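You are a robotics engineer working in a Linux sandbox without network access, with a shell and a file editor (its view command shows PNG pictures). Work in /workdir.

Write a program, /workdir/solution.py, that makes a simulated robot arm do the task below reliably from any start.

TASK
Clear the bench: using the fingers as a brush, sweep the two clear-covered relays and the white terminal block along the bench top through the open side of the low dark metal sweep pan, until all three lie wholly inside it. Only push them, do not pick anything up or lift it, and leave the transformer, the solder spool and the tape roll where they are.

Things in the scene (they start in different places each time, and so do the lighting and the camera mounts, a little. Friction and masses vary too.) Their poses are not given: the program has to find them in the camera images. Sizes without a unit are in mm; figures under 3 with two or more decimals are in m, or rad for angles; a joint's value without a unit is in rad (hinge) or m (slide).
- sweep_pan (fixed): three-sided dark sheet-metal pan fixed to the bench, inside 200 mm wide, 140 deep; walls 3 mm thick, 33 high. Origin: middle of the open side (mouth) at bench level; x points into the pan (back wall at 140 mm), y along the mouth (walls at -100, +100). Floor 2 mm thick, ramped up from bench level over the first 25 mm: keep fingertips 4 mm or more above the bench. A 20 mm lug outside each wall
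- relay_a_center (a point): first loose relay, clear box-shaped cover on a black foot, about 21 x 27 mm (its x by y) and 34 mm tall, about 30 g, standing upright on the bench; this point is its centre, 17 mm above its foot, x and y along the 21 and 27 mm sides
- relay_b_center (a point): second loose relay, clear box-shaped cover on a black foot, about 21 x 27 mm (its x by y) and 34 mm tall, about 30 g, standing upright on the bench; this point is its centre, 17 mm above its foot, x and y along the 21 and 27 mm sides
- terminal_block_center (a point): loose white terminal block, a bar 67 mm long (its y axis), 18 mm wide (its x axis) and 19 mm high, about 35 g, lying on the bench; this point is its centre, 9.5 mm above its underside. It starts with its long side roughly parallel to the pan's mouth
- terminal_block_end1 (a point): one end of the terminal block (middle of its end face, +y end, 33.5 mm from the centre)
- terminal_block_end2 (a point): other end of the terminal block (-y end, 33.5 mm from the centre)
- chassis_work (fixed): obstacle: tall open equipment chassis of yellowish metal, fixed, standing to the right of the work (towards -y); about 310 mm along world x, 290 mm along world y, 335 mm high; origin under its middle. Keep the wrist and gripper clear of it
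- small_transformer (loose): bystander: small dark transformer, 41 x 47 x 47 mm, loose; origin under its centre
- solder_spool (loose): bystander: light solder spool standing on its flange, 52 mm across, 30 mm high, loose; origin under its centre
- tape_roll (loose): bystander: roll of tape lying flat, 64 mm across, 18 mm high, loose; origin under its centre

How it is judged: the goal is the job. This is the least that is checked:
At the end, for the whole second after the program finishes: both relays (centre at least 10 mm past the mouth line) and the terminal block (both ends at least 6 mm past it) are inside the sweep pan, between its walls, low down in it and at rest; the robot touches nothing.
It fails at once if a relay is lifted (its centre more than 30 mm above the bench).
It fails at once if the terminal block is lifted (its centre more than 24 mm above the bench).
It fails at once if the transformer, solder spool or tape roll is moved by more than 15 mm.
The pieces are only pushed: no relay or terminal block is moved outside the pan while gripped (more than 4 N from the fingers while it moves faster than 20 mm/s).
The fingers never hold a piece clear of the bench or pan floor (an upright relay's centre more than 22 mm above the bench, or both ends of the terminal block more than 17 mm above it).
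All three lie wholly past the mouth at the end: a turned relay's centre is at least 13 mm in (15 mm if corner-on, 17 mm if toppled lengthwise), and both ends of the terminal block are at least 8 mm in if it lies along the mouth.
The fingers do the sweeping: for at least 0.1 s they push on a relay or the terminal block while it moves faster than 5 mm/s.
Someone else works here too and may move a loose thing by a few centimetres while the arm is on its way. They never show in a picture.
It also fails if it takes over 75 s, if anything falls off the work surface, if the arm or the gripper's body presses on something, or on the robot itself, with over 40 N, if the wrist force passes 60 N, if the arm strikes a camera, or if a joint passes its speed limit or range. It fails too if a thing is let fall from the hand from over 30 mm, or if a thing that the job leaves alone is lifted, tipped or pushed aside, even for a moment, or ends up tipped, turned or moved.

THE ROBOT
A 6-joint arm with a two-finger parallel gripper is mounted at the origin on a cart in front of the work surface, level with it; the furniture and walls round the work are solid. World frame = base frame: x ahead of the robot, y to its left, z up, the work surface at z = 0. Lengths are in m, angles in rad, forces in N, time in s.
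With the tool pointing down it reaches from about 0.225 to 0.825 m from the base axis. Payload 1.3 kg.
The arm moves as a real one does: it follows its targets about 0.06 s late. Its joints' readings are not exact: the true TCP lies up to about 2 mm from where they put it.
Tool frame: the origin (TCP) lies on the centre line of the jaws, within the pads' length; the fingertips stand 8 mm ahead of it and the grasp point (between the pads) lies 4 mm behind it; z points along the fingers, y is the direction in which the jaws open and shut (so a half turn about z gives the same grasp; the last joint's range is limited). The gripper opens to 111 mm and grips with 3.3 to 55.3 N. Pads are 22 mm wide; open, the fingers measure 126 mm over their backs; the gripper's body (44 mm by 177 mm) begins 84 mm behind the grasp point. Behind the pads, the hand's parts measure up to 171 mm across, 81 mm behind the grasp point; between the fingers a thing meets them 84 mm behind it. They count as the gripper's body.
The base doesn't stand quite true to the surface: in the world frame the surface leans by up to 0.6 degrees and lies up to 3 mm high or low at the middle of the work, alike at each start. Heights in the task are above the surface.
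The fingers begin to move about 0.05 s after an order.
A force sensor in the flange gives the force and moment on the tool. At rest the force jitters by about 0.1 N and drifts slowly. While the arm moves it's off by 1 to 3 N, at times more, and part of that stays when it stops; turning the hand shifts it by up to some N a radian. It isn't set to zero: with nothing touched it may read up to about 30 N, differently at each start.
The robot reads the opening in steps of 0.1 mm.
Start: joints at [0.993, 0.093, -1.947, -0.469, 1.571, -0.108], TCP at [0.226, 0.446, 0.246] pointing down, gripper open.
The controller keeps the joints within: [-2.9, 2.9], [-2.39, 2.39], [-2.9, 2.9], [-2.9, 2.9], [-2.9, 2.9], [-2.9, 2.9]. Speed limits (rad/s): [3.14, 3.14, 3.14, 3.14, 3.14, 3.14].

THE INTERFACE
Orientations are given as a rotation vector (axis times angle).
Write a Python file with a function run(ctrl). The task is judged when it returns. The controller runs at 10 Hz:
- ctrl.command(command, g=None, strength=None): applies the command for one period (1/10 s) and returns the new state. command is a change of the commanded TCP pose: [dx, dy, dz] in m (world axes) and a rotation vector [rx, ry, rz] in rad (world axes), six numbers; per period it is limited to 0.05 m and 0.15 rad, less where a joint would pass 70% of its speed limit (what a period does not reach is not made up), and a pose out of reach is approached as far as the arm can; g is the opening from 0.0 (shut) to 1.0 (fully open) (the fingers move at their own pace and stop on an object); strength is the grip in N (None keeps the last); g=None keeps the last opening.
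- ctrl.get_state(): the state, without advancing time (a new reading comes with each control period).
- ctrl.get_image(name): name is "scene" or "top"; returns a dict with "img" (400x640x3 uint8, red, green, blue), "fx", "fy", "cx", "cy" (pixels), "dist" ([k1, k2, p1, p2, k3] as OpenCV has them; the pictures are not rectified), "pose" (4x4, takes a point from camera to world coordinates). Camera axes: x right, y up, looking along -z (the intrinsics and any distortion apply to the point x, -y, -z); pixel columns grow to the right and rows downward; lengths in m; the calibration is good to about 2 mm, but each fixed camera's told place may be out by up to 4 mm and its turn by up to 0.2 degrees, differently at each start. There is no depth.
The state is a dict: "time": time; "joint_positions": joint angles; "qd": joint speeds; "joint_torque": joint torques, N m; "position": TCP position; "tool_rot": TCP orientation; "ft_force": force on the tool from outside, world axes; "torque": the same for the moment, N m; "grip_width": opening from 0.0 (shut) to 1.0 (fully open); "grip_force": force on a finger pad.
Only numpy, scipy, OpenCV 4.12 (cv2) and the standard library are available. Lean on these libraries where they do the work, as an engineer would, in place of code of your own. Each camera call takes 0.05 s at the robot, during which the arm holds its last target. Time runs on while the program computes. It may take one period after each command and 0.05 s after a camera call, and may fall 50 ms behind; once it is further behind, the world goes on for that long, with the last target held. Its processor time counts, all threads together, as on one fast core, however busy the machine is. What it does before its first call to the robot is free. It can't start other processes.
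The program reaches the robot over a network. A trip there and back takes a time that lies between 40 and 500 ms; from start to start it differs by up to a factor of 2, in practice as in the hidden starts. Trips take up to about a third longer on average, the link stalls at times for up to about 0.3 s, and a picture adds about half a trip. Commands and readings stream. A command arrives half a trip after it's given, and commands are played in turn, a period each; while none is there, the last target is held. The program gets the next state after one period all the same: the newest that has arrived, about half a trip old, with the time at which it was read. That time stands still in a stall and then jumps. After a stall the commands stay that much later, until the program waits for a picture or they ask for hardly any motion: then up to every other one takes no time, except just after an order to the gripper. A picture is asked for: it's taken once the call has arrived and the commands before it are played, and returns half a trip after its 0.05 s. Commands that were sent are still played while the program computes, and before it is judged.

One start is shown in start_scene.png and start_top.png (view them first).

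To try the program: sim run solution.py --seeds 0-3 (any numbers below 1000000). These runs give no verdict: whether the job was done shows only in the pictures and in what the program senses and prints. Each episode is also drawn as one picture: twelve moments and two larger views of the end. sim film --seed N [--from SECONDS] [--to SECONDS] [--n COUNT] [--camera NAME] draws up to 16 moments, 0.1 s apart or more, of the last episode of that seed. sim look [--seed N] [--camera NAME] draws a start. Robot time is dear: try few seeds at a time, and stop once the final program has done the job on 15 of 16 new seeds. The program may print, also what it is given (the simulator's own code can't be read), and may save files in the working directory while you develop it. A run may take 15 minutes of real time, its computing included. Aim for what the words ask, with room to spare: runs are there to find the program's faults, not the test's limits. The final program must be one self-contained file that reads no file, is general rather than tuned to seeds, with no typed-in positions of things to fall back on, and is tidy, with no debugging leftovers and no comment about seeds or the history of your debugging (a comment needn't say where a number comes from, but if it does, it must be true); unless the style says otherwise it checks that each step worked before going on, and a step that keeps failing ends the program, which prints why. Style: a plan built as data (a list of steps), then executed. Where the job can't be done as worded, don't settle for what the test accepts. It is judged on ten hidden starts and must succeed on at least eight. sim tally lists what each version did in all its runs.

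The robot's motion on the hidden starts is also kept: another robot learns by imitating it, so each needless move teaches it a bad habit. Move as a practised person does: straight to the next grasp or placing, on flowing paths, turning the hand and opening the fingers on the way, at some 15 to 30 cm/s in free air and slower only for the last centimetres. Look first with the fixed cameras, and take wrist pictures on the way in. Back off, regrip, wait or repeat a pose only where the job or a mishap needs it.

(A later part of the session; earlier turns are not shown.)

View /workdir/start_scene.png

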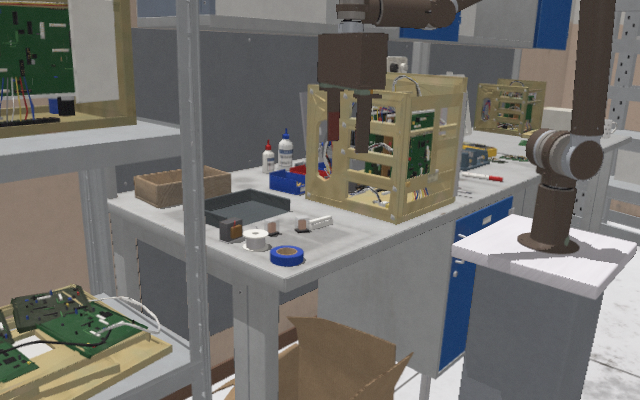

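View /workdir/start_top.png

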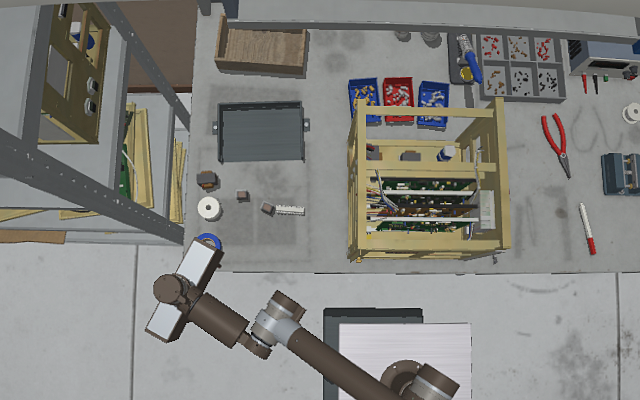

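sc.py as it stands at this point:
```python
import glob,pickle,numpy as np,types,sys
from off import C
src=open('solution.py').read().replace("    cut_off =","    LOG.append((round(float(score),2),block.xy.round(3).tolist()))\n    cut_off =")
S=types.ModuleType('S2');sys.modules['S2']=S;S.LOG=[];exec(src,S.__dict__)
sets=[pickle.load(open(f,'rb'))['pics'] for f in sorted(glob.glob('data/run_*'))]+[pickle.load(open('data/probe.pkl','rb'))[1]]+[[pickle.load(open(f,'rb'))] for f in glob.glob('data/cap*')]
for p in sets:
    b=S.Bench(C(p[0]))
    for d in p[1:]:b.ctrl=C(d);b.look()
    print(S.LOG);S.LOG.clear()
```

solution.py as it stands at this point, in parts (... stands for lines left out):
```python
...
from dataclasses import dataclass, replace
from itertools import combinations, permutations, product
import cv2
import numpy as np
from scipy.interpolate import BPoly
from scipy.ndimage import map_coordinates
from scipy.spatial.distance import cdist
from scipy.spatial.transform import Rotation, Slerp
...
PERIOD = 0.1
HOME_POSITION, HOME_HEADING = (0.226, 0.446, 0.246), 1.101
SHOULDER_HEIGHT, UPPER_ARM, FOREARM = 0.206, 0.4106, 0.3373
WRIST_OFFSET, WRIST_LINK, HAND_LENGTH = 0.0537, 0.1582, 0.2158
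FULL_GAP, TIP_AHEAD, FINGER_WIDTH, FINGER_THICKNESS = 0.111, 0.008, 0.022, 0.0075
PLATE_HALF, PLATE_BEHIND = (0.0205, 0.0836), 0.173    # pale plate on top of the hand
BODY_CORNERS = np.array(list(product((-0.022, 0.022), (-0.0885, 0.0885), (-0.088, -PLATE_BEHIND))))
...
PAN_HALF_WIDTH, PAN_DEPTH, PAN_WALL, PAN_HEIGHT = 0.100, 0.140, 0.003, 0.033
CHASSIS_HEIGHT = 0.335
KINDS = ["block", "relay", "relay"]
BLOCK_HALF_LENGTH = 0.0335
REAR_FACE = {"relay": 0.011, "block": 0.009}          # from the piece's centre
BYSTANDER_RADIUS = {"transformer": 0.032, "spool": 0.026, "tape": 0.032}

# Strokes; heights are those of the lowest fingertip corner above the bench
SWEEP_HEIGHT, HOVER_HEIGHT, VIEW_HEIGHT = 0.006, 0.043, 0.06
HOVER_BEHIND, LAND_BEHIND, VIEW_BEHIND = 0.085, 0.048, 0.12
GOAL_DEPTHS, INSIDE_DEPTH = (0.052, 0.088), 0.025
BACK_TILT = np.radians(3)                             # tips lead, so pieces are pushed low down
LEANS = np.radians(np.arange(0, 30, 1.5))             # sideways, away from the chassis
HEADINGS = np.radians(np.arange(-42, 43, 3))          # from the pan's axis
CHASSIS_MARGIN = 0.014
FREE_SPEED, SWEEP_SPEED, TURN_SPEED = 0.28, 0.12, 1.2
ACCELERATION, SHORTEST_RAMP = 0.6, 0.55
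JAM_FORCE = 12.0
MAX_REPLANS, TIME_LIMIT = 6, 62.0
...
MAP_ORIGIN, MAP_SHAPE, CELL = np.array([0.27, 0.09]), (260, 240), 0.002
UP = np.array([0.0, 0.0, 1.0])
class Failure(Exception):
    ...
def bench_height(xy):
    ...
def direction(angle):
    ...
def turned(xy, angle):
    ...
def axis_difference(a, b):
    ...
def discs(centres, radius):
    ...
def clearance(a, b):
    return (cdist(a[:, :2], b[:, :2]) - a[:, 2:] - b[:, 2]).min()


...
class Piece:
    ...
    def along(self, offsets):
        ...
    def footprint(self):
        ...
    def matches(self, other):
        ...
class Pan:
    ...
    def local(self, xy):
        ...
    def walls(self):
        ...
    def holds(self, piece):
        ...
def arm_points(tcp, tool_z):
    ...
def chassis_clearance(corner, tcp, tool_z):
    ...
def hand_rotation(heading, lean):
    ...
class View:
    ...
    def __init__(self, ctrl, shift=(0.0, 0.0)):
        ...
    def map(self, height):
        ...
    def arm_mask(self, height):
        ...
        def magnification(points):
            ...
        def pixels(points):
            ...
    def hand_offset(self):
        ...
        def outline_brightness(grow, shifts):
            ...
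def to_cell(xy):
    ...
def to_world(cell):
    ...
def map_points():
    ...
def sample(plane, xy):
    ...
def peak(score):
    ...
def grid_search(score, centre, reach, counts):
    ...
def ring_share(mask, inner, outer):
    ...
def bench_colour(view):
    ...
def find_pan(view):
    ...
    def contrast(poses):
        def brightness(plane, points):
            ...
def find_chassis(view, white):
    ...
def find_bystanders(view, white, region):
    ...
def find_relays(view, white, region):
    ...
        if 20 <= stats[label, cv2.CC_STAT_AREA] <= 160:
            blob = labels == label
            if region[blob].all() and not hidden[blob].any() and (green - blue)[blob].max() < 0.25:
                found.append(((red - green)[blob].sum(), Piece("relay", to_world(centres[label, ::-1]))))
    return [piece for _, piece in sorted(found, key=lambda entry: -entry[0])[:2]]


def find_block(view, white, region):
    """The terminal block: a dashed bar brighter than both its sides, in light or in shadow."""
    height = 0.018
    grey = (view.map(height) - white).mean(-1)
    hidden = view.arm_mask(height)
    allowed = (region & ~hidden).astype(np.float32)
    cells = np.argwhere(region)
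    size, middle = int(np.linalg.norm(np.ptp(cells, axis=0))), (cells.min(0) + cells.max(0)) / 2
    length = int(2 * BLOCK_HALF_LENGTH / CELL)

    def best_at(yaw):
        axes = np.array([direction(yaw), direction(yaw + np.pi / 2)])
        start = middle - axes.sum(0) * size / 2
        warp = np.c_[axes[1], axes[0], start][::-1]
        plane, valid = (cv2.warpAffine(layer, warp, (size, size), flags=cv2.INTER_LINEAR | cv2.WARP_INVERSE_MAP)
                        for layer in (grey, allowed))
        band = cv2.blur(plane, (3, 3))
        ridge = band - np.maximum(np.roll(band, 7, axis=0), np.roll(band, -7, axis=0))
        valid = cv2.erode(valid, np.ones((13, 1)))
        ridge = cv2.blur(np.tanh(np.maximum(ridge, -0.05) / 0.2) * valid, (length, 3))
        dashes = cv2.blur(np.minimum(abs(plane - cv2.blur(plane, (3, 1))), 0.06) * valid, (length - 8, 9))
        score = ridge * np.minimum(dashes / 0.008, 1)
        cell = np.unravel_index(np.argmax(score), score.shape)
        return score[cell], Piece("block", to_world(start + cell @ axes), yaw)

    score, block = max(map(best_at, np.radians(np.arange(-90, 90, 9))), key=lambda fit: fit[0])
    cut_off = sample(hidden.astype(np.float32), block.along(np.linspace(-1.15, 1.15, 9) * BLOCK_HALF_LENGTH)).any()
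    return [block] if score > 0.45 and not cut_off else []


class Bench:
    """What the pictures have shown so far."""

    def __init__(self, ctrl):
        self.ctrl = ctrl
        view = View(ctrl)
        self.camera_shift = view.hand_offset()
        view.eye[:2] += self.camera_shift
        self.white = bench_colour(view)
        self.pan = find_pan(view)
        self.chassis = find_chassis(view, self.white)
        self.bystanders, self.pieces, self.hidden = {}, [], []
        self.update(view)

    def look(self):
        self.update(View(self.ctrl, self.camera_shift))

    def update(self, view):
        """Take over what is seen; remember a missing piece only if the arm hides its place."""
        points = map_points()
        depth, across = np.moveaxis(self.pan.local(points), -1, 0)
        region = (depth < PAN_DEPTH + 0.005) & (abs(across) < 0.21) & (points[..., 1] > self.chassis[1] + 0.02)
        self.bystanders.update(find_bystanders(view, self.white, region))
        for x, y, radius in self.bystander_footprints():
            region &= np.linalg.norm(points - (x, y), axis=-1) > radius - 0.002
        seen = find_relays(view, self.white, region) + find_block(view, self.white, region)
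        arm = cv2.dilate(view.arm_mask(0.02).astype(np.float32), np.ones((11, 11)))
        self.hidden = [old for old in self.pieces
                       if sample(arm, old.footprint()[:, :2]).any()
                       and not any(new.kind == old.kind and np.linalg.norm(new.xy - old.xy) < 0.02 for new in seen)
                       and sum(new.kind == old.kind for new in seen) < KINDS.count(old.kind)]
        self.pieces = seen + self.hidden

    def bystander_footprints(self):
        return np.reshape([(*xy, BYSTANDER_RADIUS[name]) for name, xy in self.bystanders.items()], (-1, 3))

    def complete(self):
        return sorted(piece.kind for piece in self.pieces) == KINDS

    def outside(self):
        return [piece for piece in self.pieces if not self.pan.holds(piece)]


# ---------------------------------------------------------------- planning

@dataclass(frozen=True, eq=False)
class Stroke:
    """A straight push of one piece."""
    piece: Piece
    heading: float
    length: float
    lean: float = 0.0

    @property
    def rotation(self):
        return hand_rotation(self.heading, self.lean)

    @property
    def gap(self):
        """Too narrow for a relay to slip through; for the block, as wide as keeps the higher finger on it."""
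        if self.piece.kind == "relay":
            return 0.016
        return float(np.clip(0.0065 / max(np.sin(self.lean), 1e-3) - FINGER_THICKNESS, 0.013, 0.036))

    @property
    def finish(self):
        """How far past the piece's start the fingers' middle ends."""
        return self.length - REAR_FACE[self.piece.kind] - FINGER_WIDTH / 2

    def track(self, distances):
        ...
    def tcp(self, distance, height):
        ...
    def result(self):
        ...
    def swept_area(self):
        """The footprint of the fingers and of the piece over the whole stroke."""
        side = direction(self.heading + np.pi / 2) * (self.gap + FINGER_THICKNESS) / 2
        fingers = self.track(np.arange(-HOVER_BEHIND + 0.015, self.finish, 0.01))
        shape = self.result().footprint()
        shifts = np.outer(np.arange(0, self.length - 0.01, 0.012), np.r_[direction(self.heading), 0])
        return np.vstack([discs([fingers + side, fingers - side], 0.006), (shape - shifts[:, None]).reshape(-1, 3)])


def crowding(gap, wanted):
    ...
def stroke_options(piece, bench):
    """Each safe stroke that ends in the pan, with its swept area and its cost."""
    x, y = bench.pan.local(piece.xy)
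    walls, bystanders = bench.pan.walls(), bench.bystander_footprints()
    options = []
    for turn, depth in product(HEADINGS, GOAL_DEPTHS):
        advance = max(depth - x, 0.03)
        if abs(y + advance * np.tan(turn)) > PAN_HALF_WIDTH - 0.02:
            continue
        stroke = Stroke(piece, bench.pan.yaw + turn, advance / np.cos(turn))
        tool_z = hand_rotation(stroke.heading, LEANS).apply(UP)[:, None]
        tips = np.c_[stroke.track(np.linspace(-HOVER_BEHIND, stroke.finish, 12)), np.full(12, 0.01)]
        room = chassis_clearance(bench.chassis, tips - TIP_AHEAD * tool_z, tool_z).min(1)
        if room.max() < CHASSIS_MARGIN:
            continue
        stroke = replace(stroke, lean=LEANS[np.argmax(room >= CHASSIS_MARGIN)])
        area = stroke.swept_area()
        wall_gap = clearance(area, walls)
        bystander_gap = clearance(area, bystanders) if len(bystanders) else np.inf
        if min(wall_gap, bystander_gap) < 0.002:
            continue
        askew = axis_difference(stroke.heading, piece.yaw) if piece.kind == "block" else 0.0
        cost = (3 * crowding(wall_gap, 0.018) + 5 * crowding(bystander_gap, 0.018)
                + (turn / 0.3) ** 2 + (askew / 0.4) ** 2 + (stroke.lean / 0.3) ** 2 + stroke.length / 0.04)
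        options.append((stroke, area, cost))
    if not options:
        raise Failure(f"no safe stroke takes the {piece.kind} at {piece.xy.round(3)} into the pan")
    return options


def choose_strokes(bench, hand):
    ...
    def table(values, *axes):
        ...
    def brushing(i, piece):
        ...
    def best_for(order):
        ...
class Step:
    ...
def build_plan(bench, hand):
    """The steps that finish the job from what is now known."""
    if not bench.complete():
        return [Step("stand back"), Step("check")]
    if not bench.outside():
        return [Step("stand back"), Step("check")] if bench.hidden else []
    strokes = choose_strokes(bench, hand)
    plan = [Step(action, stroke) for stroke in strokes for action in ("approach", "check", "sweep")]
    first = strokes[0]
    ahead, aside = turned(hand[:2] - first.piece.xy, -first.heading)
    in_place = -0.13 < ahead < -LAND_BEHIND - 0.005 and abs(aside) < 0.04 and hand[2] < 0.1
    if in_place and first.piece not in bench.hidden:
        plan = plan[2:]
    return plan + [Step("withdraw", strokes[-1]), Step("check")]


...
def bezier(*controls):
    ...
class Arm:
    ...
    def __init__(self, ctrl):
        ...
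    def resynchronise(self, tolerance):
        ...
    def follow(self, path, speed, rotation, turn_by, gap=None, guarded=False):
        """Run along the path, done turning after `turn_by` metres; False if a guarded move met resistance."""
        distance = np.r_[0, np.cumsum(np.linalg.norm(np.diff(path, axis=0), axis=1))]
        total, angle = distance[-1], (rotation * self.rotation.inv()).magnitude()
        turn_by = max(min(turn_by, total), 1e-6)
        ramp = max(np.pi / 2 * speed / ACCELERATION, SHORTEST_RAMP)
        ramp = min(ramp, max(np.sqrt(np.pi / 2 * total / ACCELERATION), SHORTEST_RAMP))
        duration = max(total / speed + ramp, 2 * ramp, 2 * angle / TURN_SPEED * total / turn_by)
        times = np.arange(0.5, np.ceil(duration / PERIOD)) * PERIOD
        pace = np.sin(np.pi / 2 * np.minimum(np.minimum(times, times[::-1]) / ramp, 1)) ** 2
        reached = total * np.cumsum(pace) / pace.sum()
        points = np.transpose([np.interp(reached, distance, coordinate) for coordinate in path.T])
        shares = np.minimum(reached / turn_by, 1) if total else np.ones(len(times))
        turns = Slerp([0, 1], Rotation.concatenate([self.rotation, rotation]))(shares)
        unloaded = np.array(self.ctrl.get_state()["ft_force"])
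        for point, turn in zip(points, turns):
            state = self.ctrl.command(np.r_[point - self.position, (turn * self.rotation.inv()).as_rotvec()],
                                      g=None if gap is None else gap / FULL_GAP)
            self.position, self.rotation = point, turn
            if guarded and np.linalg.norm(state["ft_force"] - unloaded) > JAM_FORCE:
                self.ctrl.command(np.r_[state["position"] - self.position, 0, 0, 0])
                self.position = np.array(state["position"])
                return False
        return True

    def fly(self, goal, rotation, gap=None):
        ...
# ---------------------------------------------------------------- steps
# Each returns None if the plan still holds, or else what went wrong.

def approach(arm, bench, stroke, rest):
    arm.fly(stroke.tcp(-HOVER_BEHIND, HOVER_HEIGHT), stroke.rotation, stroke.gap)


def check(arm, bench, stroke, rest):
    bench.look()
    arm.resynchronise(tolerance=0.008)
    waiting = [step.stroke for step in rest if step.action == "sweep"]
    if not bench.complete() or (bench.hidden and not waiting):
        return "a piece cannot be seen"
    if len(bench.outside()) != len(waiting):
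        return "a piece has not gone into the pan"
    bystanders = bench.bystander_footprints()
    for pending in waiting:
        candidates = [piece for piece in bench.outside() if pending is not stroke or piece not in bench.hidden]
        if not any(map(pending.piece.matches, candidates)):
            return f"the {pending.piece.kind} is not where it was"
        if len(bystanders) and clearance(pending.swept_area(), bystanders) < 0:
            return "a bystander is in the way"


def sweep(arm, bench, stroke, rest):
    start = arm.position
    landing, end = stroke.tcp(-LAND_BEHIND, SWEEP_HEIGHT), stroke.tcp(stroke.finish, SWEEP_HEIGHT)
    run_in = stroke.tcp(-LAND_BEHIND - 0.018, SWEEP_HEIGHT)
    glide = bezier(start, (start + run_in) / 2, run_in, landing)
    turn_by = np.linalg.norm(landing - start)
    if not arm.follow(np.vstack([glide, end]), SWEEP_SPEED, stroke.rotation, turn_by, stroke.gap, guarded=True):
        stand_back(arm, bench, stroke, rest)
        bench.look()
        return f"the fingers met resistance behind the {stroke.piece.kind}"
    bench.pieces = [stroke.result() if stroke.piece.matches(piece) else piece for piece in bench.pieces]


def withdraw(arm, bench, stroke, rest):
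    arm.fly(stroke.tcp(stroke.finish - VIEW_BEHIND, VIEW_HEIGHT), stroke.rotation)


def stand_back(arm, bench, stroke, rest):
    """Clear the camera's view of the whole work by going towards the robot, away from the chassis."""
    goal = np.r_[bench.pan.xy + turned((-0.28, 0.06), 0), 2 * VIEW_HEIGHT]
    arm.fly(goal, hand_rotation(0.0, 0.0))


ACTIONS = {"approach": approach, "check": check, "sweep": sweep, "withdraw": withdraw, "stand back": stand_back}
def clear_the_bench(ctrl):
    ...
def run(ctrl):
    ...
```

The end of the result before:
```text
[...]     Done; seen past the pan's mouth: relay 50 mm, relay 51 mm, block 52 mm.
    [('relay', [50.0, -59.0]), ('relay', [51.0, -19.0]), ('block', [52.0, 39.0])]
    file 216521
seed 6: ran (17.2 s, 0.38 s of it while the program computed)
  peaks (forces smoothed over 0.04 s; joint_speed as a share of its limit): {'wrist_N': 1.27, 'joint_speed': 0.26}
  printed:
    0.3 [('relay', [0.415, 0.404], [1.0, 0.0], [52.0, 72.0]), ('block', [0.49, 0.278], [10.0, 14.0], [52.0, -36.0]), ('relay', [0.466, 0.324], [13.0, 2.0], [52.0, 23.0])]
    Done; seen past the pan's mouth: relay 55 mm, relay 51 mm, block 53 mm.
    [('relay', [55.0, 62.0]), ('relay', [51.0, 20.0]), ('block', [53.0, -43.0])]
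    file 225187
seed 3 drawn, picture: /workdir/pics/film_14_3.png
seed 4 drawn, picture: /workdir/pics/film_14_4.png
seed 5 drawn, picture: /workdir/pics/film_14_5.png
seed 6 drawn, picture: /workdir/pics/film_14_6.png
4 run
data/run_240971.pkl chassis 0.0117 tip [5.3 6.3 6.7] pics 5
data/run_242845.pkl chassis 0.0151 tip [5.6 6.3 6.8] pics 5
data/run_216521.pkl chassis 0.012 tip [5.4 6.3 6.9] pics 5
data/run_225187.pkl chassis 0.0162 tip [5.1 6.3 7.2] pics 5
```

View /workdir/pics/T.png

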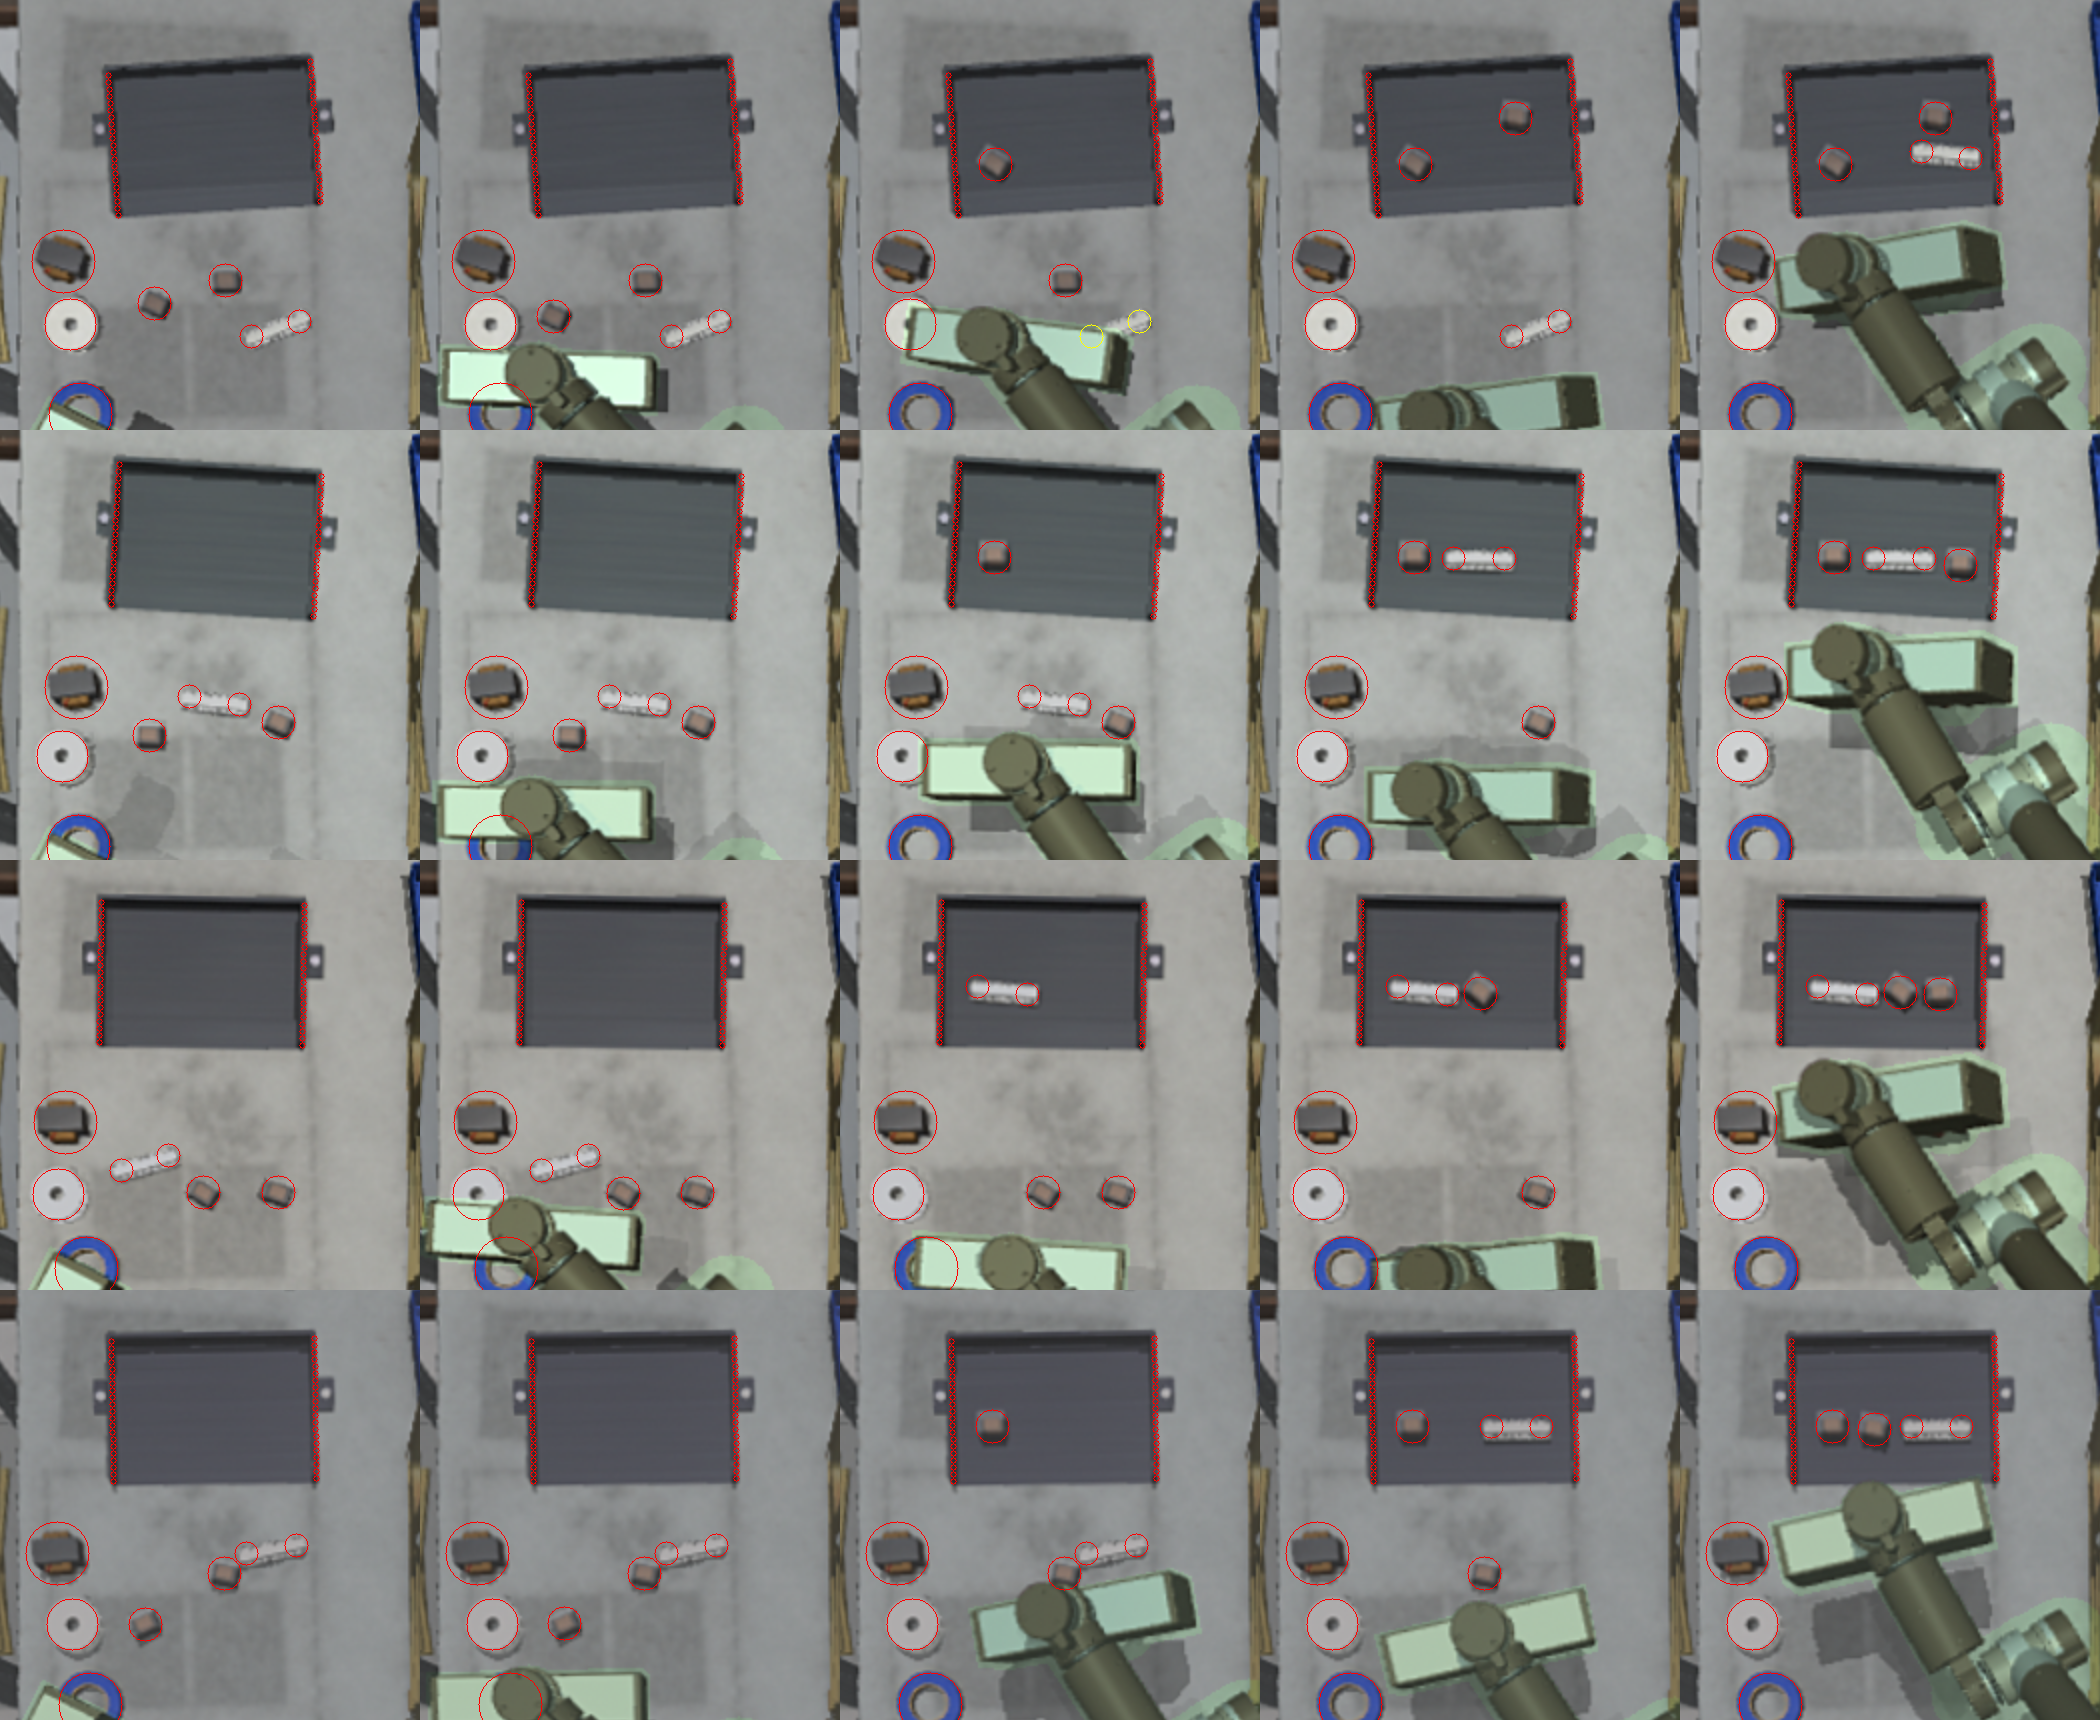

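```bash
cd /workdir; python3 - <<'E'
s=open('solution.py').read()
def rep(a,b):
    global s
    assert a in s,a
    s=s.replace(a,b)
rep('''def find_block(view, white, region):
    """The terminal block: a dashed bar brighter than both its sides, in light or in shadow."""''','''def find_block(view, white, region, least_score):
    """The terminal block: a dashed bar brighter than both its sides, in light or in shadow."""''')
rep("valid = cv2.erode(valid, np.ones((13, 1)))","valid = cv2.erode(valid, np.ones((13, 1))) * (band > -0.55)")
rep("np.maximum(ridge, -0.05) / 0.2)","np.maximum(ridge, -0.05) / 0.16)")
rep("score > 0.45 and","score > least_score and")
a=s.index("        seen = find_relays(");b=s.index("        self.pieces = seen + self.hidden")
s=s[:a]+'''        arm = view.arm_mask(0.02).astype(np.float32)
        arm = cv2.dilate(arm, np.ones((5, 5)))
        covered = [old for old in self.pieces if sample(arm, old.footprint()[:, :2]).any()
                   or sample(arm, old.footprint()[:, :2] - (0.012, 0)).any()]
        block_covered = any(old.kind == "block" for old in covered)
        seen = (find_relays(view, self.white, region)
                + find_block(view, self.white, region, least_score=0.62 if block_covered else 0.4))
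        self.hidden = [old for old in covered
                       if not any(new.kind == old.kind and np.linalg.norm(new.xy - old.xy) < 0.02 for new in seen)
                       and sum(new.kind == old.kind for new in seen) < KINDS.count(old.kind)]
'''+s[b:]
rep('''        arm = view.arm_mask(0.02).astype(np.float32)
        arm = cv2.dilate(arm, np.ones((5, 5)))
        covered = [old for old in self.pieces if sample(arm, old.footprint()[:, :2]).any()
                   or sample(arm, old.footprint()[:, :2] - (0.012, 0)).any()]
''','''        arm = cv2.dilate(view.arm_mask(0.02).astype(np.float32), np.ones((11, 11)))
        covered = [old for old in self.pieces if sample(arm, old.footprint()[:, :2]).any()]
''')
rep('''    def complete(self):''','''    def forget_hidden(self):
        self.pieces, self.hidden = [piece for piece in self.pieces if piece not in self.hidden], []

    def complete(self):''')
rep('''    @property
    def finish(self):''','''    @property
    def hover(self):
        """Where on the track the hand waits: the farther out, the more of the bench ahead it hides."""
        return -HOVER_BEHIND - 0.25 * max(self.piece.xy[0] - 0.45, 0)

    @property
    def finish(self):''')
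rep("np.arange(-HOVER_BEHIND + 0.015, self.finish, 0.01)","np.arange(-LAND_BEHIND - 0.02, self.finish, 0.01)")
rep("np.linspace(-HOVER_BEHIND, stroke.finish, 12)","np.linspace(stroke.hover, stroke.finish, 12)")
rep("stroke.tcp(-HOVER_BEHIND, HOVER_HEIGHT)","stroke.tcp(stroke.hover, HOVER_HEIGHT)")
rep("= 0.085, 0.048, 0.12","= 0.09, 0.048, 0.125")
rep("-0.13 < ahead <","-0.15 < ahead <")
rep('''        if room.max() < CHASSIS_MARGIN:
            continue
        stroke = replace(stroke, lean=LEANS[np.argmax(room >= CHASSIS_MARGIN)])
''','''        if room.max() < CHASSIS_MARGIN / 2:
            continue
        stroke = replace(stroke, lean=LEANS[np.argmax(np.minimum(room, CHASSIS_MARGIN))])
''')
rep('''        wall_gap = clearance(area, walls)
        bystander_gap = clearance(area, bystanders) if len(bystanders) else np.inf
        if min(wall_gap, bystander_gap) < 0.002:
''','''        wall_gap, bystander_gap = clearance(area, walls), clearance(area, bystanders)
        if min(wall_gap, bystander_gap) < least_gap:
''')
rep('''    options = []
''','''    least_gap = min(0.002, clearance(piece.footprint(), np.vstack([walls, bystanders])) - 0.002)
    options = []
''')
rep("- a[:, 2:] - b[:, 2]).min()","- a[:, 2:] - b[:, 2]).min(initial=np.inf)")
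rep('''    if not bench.complete():
        return [Step("stand back"), Step("check")]
    if not bench.outside():
        return [Step("stand back"), Step("check")] if bench.hidden else []
''','''    if not bench.complete():
        return [Step("stand back"), Step("check")]
    if not bench.outside():
        return [Step("check")]
''')
a=s.index("def check(");b=s.index("def sweep(")
s=s[:a]+'''def check(arm, bench, stroke, rest):
    """Look: swept pieces must be in the pan, the others where their strokes expect them."""
    bench.look()
    arm.resynchronise(tolerance=0.008)
    if stroke is None or any(map(stroke.piece.matches, bench.hidden)):
        bench.forget_hidden()
    if not bench.complete():
        return "a piece cannot be seen"
    waiting = [step.stroke for step in rest if step.action == "sweep"]
    if len(bench.outside()) != len(waiting):
        return f"{len(bench.outside())} of the pieces are outside the pan"
    for pending in waiting:
        if not any(map(pending.piece.matches, bench.outside())):
            return f"the {pending.piece.kind} is not where it was"
    if stroke and clearance(stroke.swept_area(), bench.bystander_footprints()) < stroke.bystander_room - 0.005:
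        return "a bystander has come near the next stroke"


'''+s[b:]
rep("    lean: float = 0.0\n","    lean: float = 0.0\n    bystander_room: float = 0.0                       # clearance the plan counts on\n")
rep("options.append((stroke, area, cost))","options.append((replace(stroke, bystander_room=min(bystander_gap, 0.01)), area, cost))")
rep("bench.pan.xy + turned((-0.28, 0.06), 0)","bench.pan.xy + (-0.27, 0.06)")
rep('''    arm.fly(goal, hand_rotation(0.0, 0.0))''','''    if np.linalg.norm(goal - arm.position) > 0.01:
        arm.fly(goal, hand_rotation(0.0, 0.0))''')
rep('''        shares = np.minimum(reached / turn_by, 1) if total else np.ones(len(times))
        turns = Slerp([0, 1], Rotation.concatenate([self.rotation, rotation]))(shares)''','''        turns = Slerp([0, 1], Rotation.concatenate([self.rotation, rotation]))(np.minimum(reached / turn_by, 1))''')
rep("turn_by = max(min(turn_by, total), 1e-6)","turn_by = min(turn_by, total)")
rep("    bench.pieces = [stroke.result() if stroke.piece.matches(piece) else piece for piece in bench.pieces]\n","    bench.pieces = [stroke.result() if stroke.piece.matches(piece) else piece for piece in bench.pieces]\n    bench.hidden = []\n")
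s=s.replace("    bench.hidden = []\n\n\ndef withdraw","\n\ndef withdraw")
open('solution.py','w').write(s)
E
python3 sc.py
cat > mc.py <<'E'
import numpy as np,solution as S,time
from scipy.spatial.transform import Rotation as R
rg=np.random.default_rng(0);U=rg.uniform
class K:
    def __init__(s):s.p=np.array(S.HOME_POSITION);s.r=R.from_euler('ZYX',(1.101,0,np.pi));s.L=[];s.g=1
    def get_state(s):return dict(position=s.p,tool_rot=s.r.as_rotvec(),qd=np.zeros(6),ft_force=np.zeros(3),time=0)
    def command(s,c,g=None):
        assert np.linalg.norm(c[:3])<.05 and np.linalg.norm(c[3:])<.15,c
        s.p=s.p+c[:3];s.r=R.from_rotvec(c[3:])*s.r;s.L.append((s.p,s.r));return s.get_state()
bad=0;res=[]
for it in range(250):
    b=S.Bench.__new__(S.Bench);b.pan=S.Pan(np.array([U(.54,.575),U(.325,.36)]),U(-.16,.16));b.chassis=np.array([.3,.141]);b.hidden=[]
    b.bystanders=dict(tape=np.array([U(.328,.342),U(.458,.47)]),spool=np.array([U(.414,.424),U(.474,.495)]),transformer=np.array([U(.48,.495),U(.47,.485)]))
    while 1:
        ks=rg.permutation(S.KINDS);ps=[S.Piece(k,np.array([U(.41,.495),y+U(-.01,.01)]),U(-.35,.35)*(k=='block')) for k,y in zip(ks,(.4,.335,.276))]
        i=[j for j in range(3) if ks[j]=='relay'][rg.integers(2)];ps[i]=S.Piece('relay',ps[i].xy+U(.015,.035)*S.direction(U(0,7)))
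        if min(S.clearance(ps[j].footprint(),np.vstack([ps[j-1].footprint(),b.bystander_footprints()])) for j in range(3))>0:break
    b.pieces=ps;k=K();arm=S.Arm(k);t=time.time()
    try:plan=S.build_plan(b,arm.position)
    except S.Failure as e:bad+=1;print(e,b.pan,b.bystanders);continue
    t=time.time()-t;m=1
    for st in plan:
        if st.action=='check':continue
        n=len(k.L);S.ACTIONS[st.action](arm,b,st.stroke,[])
        if st.action!='sweep':
            for p,r in k.L[n:]:
                tips=p+r.apply([[x,y,.008] for x in(-.011,.011) for y in(-.02,0,.02)])
                for F,h in [(q.footprint(),.036 if q.kind=='relay' else .021) for q in b.pieces if not b.pan.holds(q)]+[(b.pan.walls(),.035)]+[(S.discs(b.bystanders[n_],S.BYSTANDER_RADIUS[n_]),hh) for n_,hh in(('tape',.018),('spool',.03),('transformer',.047))]:
                    m=min(m,min(max(S.clearance(S.discs(q[:2],0),F),q[2]-h) for q in tips[[0,2,3,5]]))
    n=len(k.L);S.stand_back(arm,b,None,[])
    cl=S.chassis_clearance(b.chassis,np.array([p for p,_ in k.L]),np.array([r.apply(S.UP) for _,r in k.L]))
    sw=[s.stroke for s in plan if s.action=='sweep']
    res.append((t,cl[:n].min(),cl[n:].min(),m,np.degrees(max(s.lean for s in sw)),min(s.bystander_room for s in sw),min(S.clearance(s.swept_area(),b.pan.walls()) for s in sw)))
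np.set_printoptions(precision=4,suppress=True);print('infeasible',bad,'\ncpu chassis chassis_standback flight lean bystander wall');print(np.percentile(res,[0,2,10,50,100],axis=0))
E
python3 mc.py; sim look --seed 20 --camera top; python3 -c "
import cv2;print(cv2.imread('/workdir/pics/look_20.png').shape)"; ls pics
```

```text
[(0.7, [0.446, 0.404]), (0.7, [0.446, 0.404]), (1.0, [0.618, 0.386]), (1.0, [0.618, 0.386]), (1.0, [0.618, 0.386])]
[(0.69, [0.49, 0.278]), (0.69, [0.49, 0.278]), (0.7, [0.49, 0.278]), (1.0, [0.612, 0.292]), (1.0, [0.612, 0.292])]
[(0.89, [0.461, 0.281]), (0.87, [0.461, 0.281]), (0.87, [0.461, 0.281]), (0.89, [0.461, 0.281]), (1.0, [0.601, 0.281])]
[(0.94, [0.42, 0.273]), (0.94, [0.42, 0.273]), (0.37, [0.589, 0.389]), (0.94, [0.42, 0.273]), (1.0, [0.594, 0.283])]
[(0.89, [0.478, 0.335]), (0.89, [0.478, 0.335]), (0.89, [0.478, 0.335]), (1.0, [0.621, 0.33]), (1.0, [0.621, 0.33])]
[(0.89, [0.461, 0.281]), (0.87, [0.461, 0.281]), (0.87, [0.461, 0.281]), (0.87, [0.461, 0.281]), (0.5, [0.427, 0.362]), (0.5, [0.427, 0.362]), (0.45, [0.537, 0.238])]
[(0.89, [0.478, 0.335])]
[(0.89, [0.461, 0.281])]
[(0.91, [0.482, 0.285])]
[(0.7, [0.446, 0.404])]
[(0.94, [0.42, 0.273])]
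[(0.97, [0.456, 0.323])]
no safe stroke takes the relay at [0.522 0.269] into the pan Pan(xy=array([0.54698304, 0.35797396]), yaw=-0.04316474616165486) {'tape': array([0.32947693, 0.4655493 ]), 'spool': array([0.42327155, 0.48324792]), 'transformer': array([0.49431886, 0.47749844])}
no safe stroke takes the block at [0.48 0.41] into the pan Pan(xy=array([0.5478865 , 0.33768078]), yaw=-0.02641660409459845) {'tape': array([0.33557974, 0.45935136]), 'spool': array([0.41806948, 0.47400631]), 'transformer': array([0.49116571, 0.48277814])}
no safe stroke takes the relay at [0.43  0.426] into the pan Pan(xy=array([0.54639493, 0.35900709]), yaw=0.12726349923761546) {'tape': array([0.34144931, 0.46524644]), 'spool': array([0.4191516 , 0.49148707]), 'transformer': array([0.48978523, 0.47372837])}
no safe stroke takes the relay at [0.435 0.238] into the pan Pan(xy=array([0.56036659, 0.35075733]), yaw=0.09458187716590385) {'tape': array([0.33623948, 0.45956688]), 'spool': array([0.4148374 , 0.48078413]), 'transformer': array([0.49391338, 0.47708926])}
no safe stroke takes the relay at [0.476 0.246] into the pan Pan(xy=array([0.54669434, 0.35183312]), yaw=-0.006599777142574426) {'tape': array([0.33568712, 0.4615209 ]), 'spool': array([0.41856579, 0.47495996]), 'transformer': array([0.49214279, 0.48361248])}
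no safe stroke takes the block at [0.413 0.401] into the pan Pan(xy=array([0.5685849 , 0.34157557]), yaw=0.07531504531442632) {'tape': array([0.33484823, 0.45936251]), 'spool': array([0.41433535, 0.48131212]), 'transformer': array([0.49254946, 0.47705248])}
no safe stroke takes the block at [0.481 0.273] into the pan Pan(xy=array([0.55270296, 0.35676999]), yaw=-0.06999282730275085) {'tape': array([0.33891573, 0.46149141]), 'spool': array([0.41821587, 0.47776622]), 'transformer': array([0.49322093, 0.48400373])}
no safe stroke takes the relay at [0.512 0.254] into the pan Pan(xy=array([0.54161513, 0.34069321]), yaw=-0.04859269393238208) {'tape': array([0.33802858, 0.46282139]), 'spool': array([0.41888097, 0.47683756]), 'transformer': array([0.49078759, 0.47458554])}
no safe stroke takes the block at [0.412 0.405] into the pan Pan(xy=array([0.54735474, 0.35620673]), yaw=-0.09684572560142563) {'tape': array([0.33149118, 0.46236254]), 'spool': array([0.42373053, 0.48558952]), 'transformer': array([0.4821925 , 0.48259298])}
no safe stroke takes the block at [0.412 0.409] into the pan Pan(xy=array([0.55001216, 0.34891778]), yaw=-0.07834003625472154) {'tape': array([0.34155612, 0.46330521]), 'spool': array([0.41952159, 0.48457909]), 'transformer': array([0.48647213, 0.4769819 ])}
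no safe stroke takes the block at [0.488 0.267] into the pan Pan(xy=array([0.55264586, 0.35003052]), yaw=0.008618626377243088) {'tape': array([0.33258424, 0.46604576]), 'spool': array([0.41522656, 0.48443465]), 'transformer': array([0.4904006 , 0.48074631])}
no safe stroke takes the block at [0.417 0.406] into the pan Pan(xy=array([0.54211369, 0.35563173]), yaw=-0.08897311547611868) {'tape': array([0.33810797, 0.4584102 ]), 'spool': array([0.41422576, 0.48117925]), 'transformer': array([0.48819068, 0.48230471])}
no safe stroke takes the block at [0.411 0.398] into the pan Pan(xy=array([0.57055608, 0.33153805]), yaw=0.06884973264008551) {'tape': array([0.33935966, 0.46091632]), 'spool': array([0.41889297, 0.48071673]), 'transformer': array([0.48147446, 0.48290444])}
no safe stroke takes the block at [0.422 0.407] into the pan Pan(xy=array([0.57233694, 0.33913711]), yaw=-0.0433669504402381) {'tape': array([0.33942256, 0.4594927 ]), 'spool': array([0.42396112, 0.49371693]), 'transformer': array([0.49323598, 0.47735801])}
no safe stroke takes the relay at [0.464 0.238] into the pan Pan(xy=array([0.54215252, 0.33777193]), yaw=-0.02134533329625929) {'tape': array([0.33221979, 0.46474864]), 'spool': array([0.42104707, 0.48743039]), 'transformer': array([0.48498181, 0.48210628])}
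no safe stroke takes the relay at [0.509 0.267] into the pan Pan(xy=array([0.55241814, 0.35267988]), yaw=-0.15770823200143222) {'tape': array([0.33030806, 0.46452391]), 'spool': array([0.41461123, 0.48807001]), 'transformer': array([0.49383612, 0.48251436])}
no safe stroke takes the relay at [0.49  0.247] into the pan Pan(xy=array([0.54519198, 0.34485478]), yaw=0.1491480797894514) {'tape': array([0.34028518, 0.46405619]), 'spool': array([0.4211357 , 0.47871505]), 'transformer': array([0.48345139, 0.47853798])}
no safe stroke takes the relay at [0.394 0.419] into the pan Pan(xy=array([0.55208404, 0.33819131]), yaw=0.056119209008509224) {'tape': array([0.34115078, 0.46771962]), 'spool': array([0.41748046, 0.47545354]), 'transformer': array([0.49453483, 0.47510336])}
no safe stroke takes the block at [0.419 0.399] into the pan Pan(xy=array([0.54504051, 0.32816586]), yaw=0.021715088049007847) {'tape': array([0.33711057, 0.45899527]), 'spool': array([0.42125788, 0.47569829]), 'transformer': array([0.48127704, 0.47967691])}
no safe stroke takes the block at [0.418 0.407] into the pan Pan(xy=array([0.54560781, 0.34164875]), yaw=-0.021744964972845532) {'tape': array([0.33591447, 0.46435545]), 'spool': array([0.41402787, 0.48477495]), 'transformer': array([0.48728835, 0.47382623])}
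no safe stroke takes the relay at [0.469 0.24 ] into the pan Pan(xy=array([0.55180275, 0.32767622]), yaw=-0.01856133081052916) {'tape': array([0.3390761, 0.4680807]), 'spool': array([0.4152192 , 0.47541781]), 'transformer': array([0.48581807, 0.47580752])}
no safe stroke takes the block at [0.413 0.408] into the pan Pan(xy=array([0.54207153, 0.34529906]), yaw=-0.11968057008655457) {'tape': array([0.33481385, 0.45843216]), 'spool': array([0.42162763, 0.48212026]), 'transformer': array([0.49395542, 0.47119697])}
infeasible 22 
cpu chassis chassis_standback flight lean bystander wall
[[ 0.0389 -0.0004  0.0122  0.0028  9.      0.0014  0.0022]
 [ 0.0486  0.0034  0.0132  0.0068 12.      0.0027  0.0036]
 [ 0.0572  0.0063  0.0154  0.0122 16.5     0.0064  0.0094]
 [ 0.0777  0.0141  0.0224  0.0175 21.      0.01    0.0151]
 [ 0.1086  0.0182  0.0618  0.0236 28.5     0.01    0.0322]]
picture: /workdir/pics/look_2.png
S.png
T.png
film_10_2.png
film_10_3.png
film_14_3.png
film_14_4.png
film_14_5.png
film_14_6.png
film_7_2.png
film_8_5.png
look_1.png
look_2.png
[ WARN:0@0.007] global loadsave.cpp:275 findDecoder imread_('/workdir/pics/look_20.png'): can't open/read file: check file path/integrity
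Traceback (most recent call last):
  File "<string>", line 2, in <module>
    import cv2;print(cv2.imread('/workdir/pics/look_20.png').shape)
                     ^^^^^^^^^^^^^^^^^^^^^^^^^^^^^^^^^^^^^^^^^^^^^
AttributeError: 'NoneType' object has no attribute 'shape'
```

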